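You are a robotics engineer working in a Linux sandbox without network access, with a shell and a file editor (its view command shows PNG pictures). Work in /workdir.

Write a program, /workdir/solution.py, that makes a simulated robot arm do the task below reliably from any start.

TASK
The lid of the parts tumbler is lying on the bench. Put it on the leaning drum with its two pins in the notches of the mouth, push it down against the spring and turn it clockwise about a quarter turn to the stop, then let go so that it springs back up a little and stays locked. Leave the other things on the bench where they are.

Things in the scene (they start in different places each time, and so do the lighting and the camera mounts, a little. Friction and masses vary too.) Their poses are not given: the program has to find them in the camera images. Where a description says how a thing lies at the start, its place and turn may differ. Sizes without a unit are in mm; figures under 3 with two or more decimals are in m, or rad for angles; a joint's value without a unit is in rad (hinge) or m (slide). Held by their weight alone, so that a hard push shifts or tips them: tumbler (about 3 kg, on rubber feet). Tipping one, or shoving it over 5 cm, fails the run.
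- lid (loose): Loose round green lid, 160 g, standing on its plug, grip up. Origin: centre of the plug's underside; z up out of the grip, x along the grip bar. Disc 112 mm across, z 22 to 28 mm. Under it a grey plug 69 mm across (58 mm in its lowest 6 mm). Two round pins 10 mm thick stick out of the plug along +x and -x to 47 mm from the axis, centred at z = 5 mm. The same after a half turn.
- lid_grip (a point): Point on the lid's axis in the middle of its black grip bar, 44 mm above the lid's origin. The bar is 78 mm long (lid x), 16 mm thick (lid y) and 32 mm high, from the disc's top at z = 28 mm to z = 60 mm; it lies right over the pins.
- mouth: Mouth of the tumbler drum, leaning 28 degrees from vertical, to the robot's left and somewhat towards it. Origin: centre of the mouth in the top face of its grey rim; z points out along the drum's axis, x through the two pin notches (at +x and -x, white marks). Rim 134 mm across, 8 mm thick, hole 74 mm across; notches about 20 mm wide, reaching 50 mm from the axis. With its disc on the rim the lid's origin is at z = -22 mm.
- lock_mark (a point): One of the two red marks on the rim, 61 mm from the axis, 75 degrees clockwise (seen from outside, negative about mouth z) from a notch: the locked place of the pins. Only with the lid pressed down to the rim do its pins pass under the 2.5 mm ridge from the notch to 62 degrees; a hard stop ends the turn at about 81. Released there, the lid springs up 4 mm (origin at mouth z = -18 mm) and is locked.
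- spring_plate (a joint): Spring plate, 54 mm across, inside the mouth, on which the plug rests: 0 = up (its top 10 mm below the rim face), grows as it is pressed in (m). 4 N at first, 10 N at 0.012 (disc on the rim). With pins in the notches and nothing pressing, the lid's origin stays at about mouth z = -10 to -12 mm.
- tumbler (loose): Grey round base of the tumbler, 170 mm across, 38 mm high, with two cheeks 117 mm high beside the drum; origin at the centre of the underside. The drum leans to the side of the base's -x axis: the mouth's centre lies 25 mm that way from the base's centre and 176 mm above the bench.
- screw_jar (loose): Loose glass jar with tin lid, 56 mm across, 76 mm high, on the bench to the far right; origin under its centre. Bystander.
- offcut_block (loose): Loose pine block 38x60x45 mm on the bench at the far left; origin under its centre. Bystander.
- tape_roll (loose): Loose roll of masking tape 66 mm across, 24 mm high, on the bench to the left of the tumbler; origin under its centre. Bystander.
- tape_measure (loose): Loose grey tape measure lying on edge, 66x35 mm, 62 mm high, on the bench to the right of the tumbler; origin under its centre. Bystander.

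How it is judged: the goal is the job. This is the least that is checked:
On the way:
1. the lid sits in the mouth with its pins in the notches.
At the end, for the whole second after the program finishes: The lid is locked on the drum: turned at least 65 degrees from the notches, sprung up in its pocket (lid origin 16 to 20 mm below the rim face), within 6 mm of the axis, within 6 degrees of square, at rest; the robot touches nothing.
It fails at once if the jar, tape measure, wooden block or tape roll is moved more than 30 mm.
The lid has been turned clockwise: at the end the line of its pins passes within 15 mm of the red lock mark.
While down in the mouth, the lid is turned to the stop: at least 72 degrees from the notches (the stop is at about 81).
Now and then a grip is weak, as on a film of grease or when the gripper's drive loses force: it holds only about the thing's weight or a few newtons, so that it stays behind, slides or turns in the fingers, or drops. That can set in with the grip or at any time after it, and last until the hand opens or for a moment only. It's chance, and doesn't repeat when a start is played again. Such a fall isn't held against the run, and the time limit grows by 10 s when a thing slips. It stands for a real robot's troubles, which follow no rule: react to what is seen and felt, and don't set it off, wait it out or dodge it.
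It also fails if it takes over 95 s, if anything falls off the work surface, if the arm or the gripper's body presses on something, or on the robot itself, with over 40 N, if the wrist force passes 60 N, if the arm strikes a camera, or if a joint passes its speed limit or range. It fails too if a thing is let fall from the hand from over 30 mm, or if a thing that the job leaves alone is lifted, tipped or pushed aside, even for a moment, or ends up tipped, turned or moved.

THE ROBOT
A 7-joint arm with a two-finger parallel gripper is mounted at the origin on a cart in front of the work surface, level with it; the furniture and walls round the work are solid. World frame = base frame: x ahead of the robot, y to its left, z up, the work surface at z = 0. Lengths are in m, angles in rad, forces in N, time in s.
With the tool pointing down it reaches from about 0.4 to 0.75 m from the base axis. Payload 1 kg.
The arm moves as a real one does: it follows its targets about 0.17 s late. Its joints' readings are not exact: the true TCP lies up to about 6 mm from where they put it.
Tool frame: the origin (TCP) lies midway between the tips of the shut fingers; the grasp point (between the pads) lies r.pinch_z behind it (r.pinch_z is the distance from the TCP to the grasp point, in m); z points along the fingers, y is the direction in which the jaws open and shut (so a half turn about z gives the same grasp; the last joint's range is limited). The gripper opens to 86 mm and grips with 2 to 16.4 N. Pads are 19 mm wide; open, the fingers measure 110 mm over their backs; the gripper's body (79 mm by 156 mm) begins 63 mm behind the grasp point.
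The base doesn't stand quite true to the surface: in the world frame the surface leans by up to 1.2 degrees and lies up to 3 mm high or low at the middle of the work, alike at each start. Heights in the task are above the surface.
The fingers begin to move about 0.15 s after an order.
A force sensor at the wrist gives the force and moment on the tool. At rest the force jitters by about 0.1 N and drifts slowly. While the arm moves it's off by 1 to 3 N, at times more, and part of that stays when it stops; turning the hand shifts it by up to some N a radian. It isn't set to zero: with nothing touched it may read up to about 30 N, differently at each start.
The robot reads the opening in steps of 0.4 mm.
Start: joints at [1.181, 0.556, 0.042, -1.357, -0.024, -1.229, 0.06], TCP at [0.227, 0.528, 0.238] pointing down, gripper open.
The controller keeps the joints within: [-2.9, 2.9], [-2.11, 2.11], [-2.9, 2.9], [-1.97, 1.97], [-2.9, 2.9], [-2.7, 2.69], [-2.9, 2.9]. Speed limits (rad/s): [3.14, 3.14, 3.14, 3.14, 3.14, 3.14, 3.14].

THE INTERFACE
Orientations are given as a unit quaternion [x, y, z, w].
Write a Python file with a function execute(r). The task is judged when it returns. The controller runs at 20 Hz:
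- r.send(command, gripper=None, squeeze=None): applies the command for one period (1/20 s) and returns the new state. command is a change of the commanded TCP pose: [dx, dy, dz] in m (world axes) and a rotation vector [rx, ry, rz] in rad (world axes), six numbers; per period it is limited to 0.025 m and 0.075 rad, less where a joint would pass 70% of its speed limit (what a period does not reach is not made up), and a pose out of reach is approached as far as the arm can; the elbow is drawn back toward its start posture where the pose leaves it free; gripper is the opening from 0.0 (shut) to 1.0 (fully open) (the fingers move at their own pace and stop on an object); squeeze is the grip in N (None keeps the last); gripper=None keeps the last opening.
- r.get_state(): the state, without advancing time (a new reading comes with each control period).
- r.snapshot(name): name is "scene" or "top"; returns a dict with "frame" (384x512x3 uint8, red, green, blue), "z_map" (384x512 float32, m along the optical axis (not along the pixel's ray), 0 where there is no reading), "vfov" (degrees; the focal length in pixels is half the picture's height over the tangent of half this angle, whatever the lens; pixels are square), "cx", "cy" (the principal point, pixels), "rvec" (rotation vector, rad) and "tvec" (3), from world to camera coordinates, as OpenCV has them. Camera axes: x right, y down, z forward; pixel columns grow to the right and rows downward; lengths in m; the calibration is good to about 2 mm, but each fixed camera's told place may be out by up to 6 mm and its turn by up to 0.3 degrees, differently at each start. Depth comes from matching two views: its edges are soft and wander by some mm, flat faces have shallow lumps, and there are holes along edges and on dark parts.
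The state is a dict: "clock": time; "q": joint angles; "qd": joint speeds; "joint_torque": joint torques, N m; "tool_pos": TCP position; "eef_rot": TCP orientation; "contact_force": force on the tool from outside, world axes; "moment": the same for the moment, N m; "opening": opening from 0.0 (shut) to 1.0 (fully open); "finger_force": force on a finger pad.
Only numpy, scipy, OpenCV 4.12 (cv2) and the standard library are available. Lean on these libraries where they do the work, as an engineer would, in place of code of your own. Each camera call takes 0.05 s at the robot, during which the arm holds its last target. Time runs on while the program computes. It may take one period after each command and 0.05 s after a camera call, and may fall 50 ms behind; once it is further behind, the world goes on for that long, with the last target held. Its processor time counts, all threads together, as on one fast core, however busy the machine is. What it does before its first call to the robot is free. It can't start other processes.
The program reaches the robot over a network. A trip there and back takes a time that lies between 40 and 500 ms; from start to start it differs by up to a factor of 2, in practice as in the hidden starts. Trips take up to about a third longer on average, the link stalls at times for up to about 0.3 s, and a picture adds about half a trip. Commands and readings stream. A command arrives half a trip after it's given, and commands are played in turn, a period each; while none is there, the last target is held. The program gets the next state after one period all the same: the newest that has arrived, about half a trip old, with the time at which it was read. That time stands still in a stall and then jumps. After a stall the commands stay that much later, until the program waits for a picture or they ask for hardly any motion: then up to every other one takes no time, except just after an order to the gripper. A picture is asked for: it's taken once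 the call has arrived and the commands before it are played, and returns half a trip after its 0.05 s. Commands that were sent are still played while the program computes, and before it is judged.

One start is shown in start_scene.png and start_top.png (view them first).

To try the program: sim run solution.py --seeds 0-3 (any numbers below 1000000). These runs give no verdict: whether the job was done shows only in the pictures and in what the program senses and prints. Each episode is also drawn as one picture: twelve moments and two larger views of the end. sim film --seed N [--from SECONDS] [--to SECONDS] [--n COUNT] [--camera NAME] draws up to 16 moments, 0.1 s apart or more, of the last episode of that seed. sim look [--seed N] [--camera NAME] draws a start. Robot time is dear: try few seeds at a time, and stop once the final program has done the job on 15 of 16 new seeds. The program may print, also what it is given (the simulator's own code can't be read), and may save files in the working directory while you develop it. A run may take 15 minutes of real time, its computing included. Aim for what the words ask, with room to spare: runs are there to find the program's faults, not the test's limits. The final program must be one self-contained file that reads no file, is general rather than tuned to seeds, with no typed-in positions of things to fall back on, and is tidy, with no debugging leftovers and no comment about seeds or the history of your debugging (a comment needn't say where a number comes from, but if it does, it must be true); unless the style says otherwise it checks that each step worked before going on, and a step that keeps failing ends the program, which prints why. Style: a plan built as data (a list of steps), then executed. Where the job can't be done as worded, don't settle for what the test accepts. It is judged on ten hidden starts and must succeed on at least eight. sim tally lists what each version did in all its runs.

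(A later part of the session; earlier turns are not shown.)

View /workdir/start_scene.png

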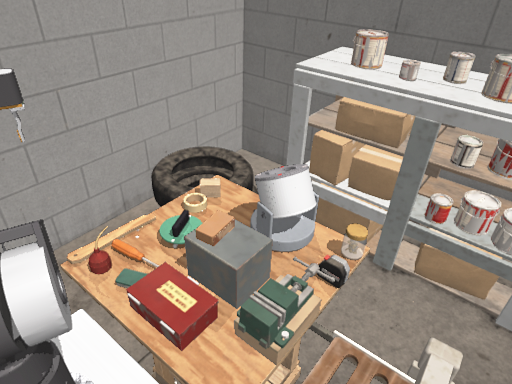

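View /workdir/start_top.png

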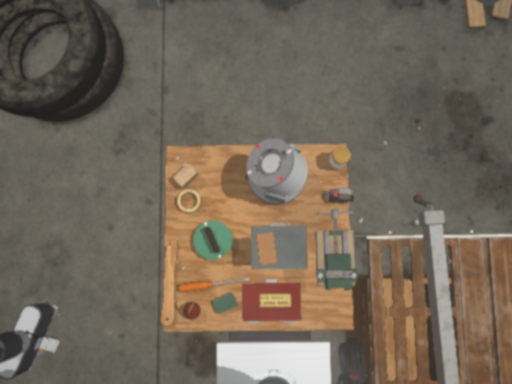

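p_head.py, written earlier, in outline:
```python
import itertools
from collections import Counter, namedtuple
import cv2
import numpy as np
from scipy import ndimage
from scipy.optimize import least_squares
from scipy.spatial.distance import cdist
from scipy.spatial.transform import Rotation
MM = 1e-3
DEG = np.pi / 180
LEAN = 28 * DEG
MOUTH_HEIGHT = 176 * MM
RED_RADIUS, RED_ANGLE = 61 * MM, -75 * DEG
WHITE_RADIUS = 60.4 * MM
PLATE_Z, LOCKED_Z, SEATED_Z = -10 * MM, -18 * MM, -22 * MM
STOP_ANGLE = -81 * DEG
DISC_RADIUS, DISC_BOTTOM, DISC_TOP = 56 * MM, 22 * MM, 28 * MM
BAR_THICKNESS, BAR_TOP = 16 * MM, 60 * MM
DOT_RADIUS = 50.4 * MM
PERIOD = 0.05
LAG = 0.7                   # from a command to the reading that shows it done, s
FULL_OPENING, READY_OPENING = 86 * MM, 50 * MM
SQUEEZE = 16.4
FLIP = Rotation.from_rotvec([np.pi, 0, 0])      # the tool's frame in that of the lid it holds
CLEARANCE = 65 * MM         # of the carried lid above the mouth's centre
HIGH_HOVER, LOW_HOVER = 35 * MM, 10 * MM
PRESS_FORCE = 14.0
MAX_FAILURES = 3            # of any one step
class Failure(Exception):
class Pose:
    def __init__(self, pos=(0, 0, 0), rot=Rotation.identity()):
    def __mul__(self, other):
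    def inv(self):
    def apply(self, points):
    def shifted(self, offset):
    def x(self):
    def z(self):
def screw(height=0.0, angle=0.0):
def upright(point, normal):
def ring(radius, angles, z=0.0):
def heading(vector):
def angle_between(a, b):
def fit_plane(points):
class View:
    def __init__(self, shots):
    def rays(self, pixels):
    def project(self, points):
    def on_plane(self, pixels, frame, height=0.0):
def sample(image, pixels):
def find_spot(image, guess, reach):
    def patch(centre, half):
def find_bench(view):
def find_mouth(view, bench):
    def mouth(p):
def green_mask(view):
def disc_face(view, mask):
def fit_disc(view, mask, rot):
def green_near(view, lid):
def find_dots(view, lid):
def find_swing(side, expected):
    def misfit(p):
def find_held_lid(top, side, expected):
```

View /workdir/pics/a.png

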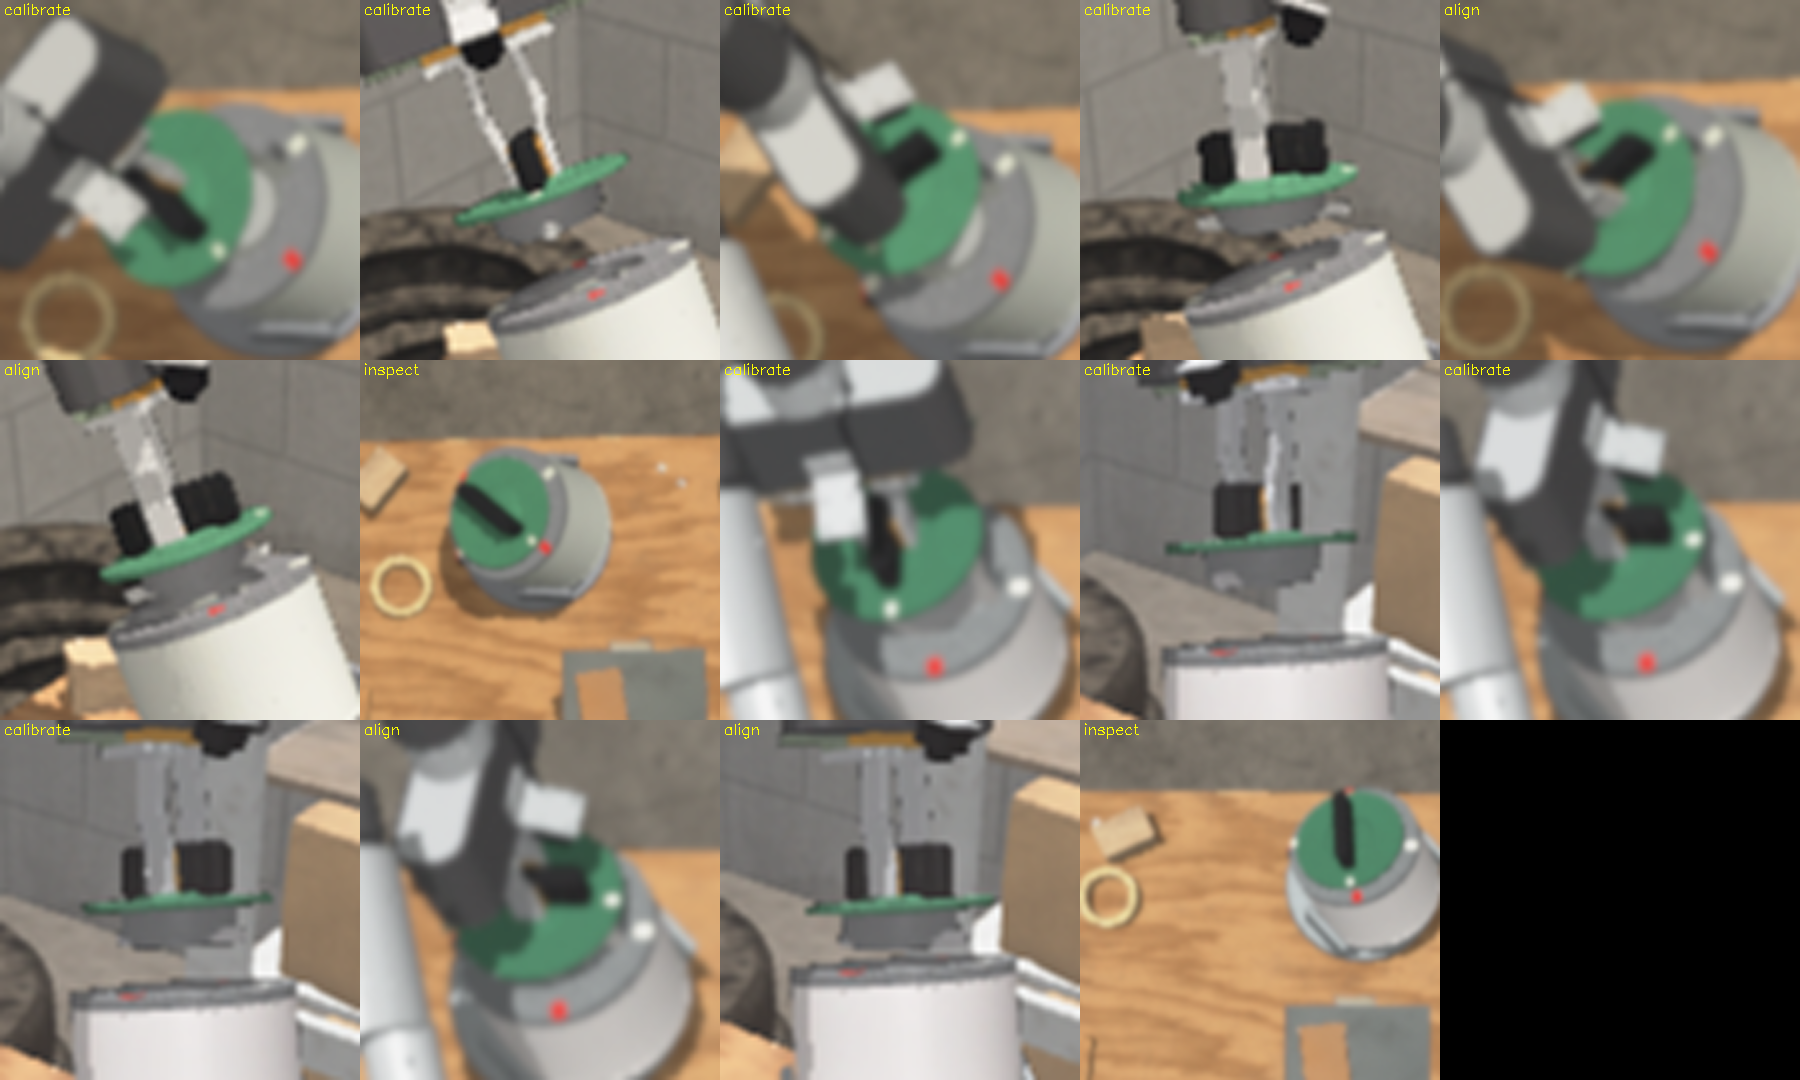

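```bash
cd /workdir; cat > t2.py <<'E'
from p_head import *
import pickle,glob
np.set_printoptions(precision=0,suppress=True,linewidth=200)
for f in sorted(glob.glob('data/e_*')):
    log,shots=pickle.load(open(f,'rb'))
    for cam in('top','scene'):
      for n in('lift','h60'):
        s=shots[n]['state'];T=Pose(s['tool_pos'],Rotation.from_quat(s['eef_rot']));v=View([shots[n][cam]])
        P=T.inv().apply(v.points[v.valid])*1e3;P=P[(abs(P[:,1])<25)&(P[:,0]<-45)&(P[:,0]>-130)&(P[:,2]<-20)&(P[:,2]>-120)]
        if len(P)>10: print(cam,n,len(P),np.percentile(P[:,0],[1,5,50]),np.percentile(P[:,2],[5,50,95,99]))
for f in sorted(glob.glob('data/g_*')):
    d=pickle.load(open(f,'rb'));v=View(d['top']);B=find_bench(v);L=find_free_lid(v,[B.z]);P=L.inv().apply(v.points[v.valid])*1e3;r=np.hypot(P[:,0],P[:,1])
    print(L.pos*1e3,[np.sort(r[(P[:,2]>h)&(r>62)])[5].round() for h in(14,40,75,100,135)])
E
python3 t2.py; for s in 4 5 6 7 8 9 10 11; do sim look --seed $s --camera top; done; ls pics
```

```text
top lift 40 [-50. -49. -48.] [-100.  -86.  -29.  -21.]
scene lift 68 [-55. -54. -51.] [-104.  -98.  -88.  -87.]
scene h60 64 [-54. -53. -50.] [-100.  -92.  -82.  -80.]
top lift 41 [-63. -63. -54.] [-108.  -91.  -32.  -21.]
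scene lift 32 [-52. -51. -47.] [-98. -93. -78. -74.]
[414. 183.   2.] [np.float64(101.0), np.float64(123.0), np.float64(124.0), np.float64(127.0), np.float64(137.0)]
[499. 237.   4.] [np.float64(72.0), np.float64(151.0), np.float64(184.0), np.float64(188.0), np.float64(205.0)]
[429. 160.   4.] [np.float64(103.0), np.float64(109.0), np.float64(110.0), np.float64(112.0), np.float64(126.0)]
[474. 220.   9.] [np.float64(95.0), np.float64(161.0), np.float64(164.0), np.float64(167.0), np.float64(186.0)]
picture: /workdir/pics/look_1.png
picture: /workdir/pics/look_2.png
picture: /workdir/pics/look_3.png
picture: /workdir/pics/look_4.png
picture: /workdir/pics/look_5.png
picture: /workdir/pics/look_6.png
picture: /workdir/pics/look_7.png
picture: /workdir/pics/look_8.png
a.png
film_6_0.png
film_6_1.png
film_8_0.png
film_8_1.png
look_1.png
look_2.png
look_3.png
look_4.png
look_5.png
look_6.png
look_7.png
look_8.png
scene.png
top.png
```

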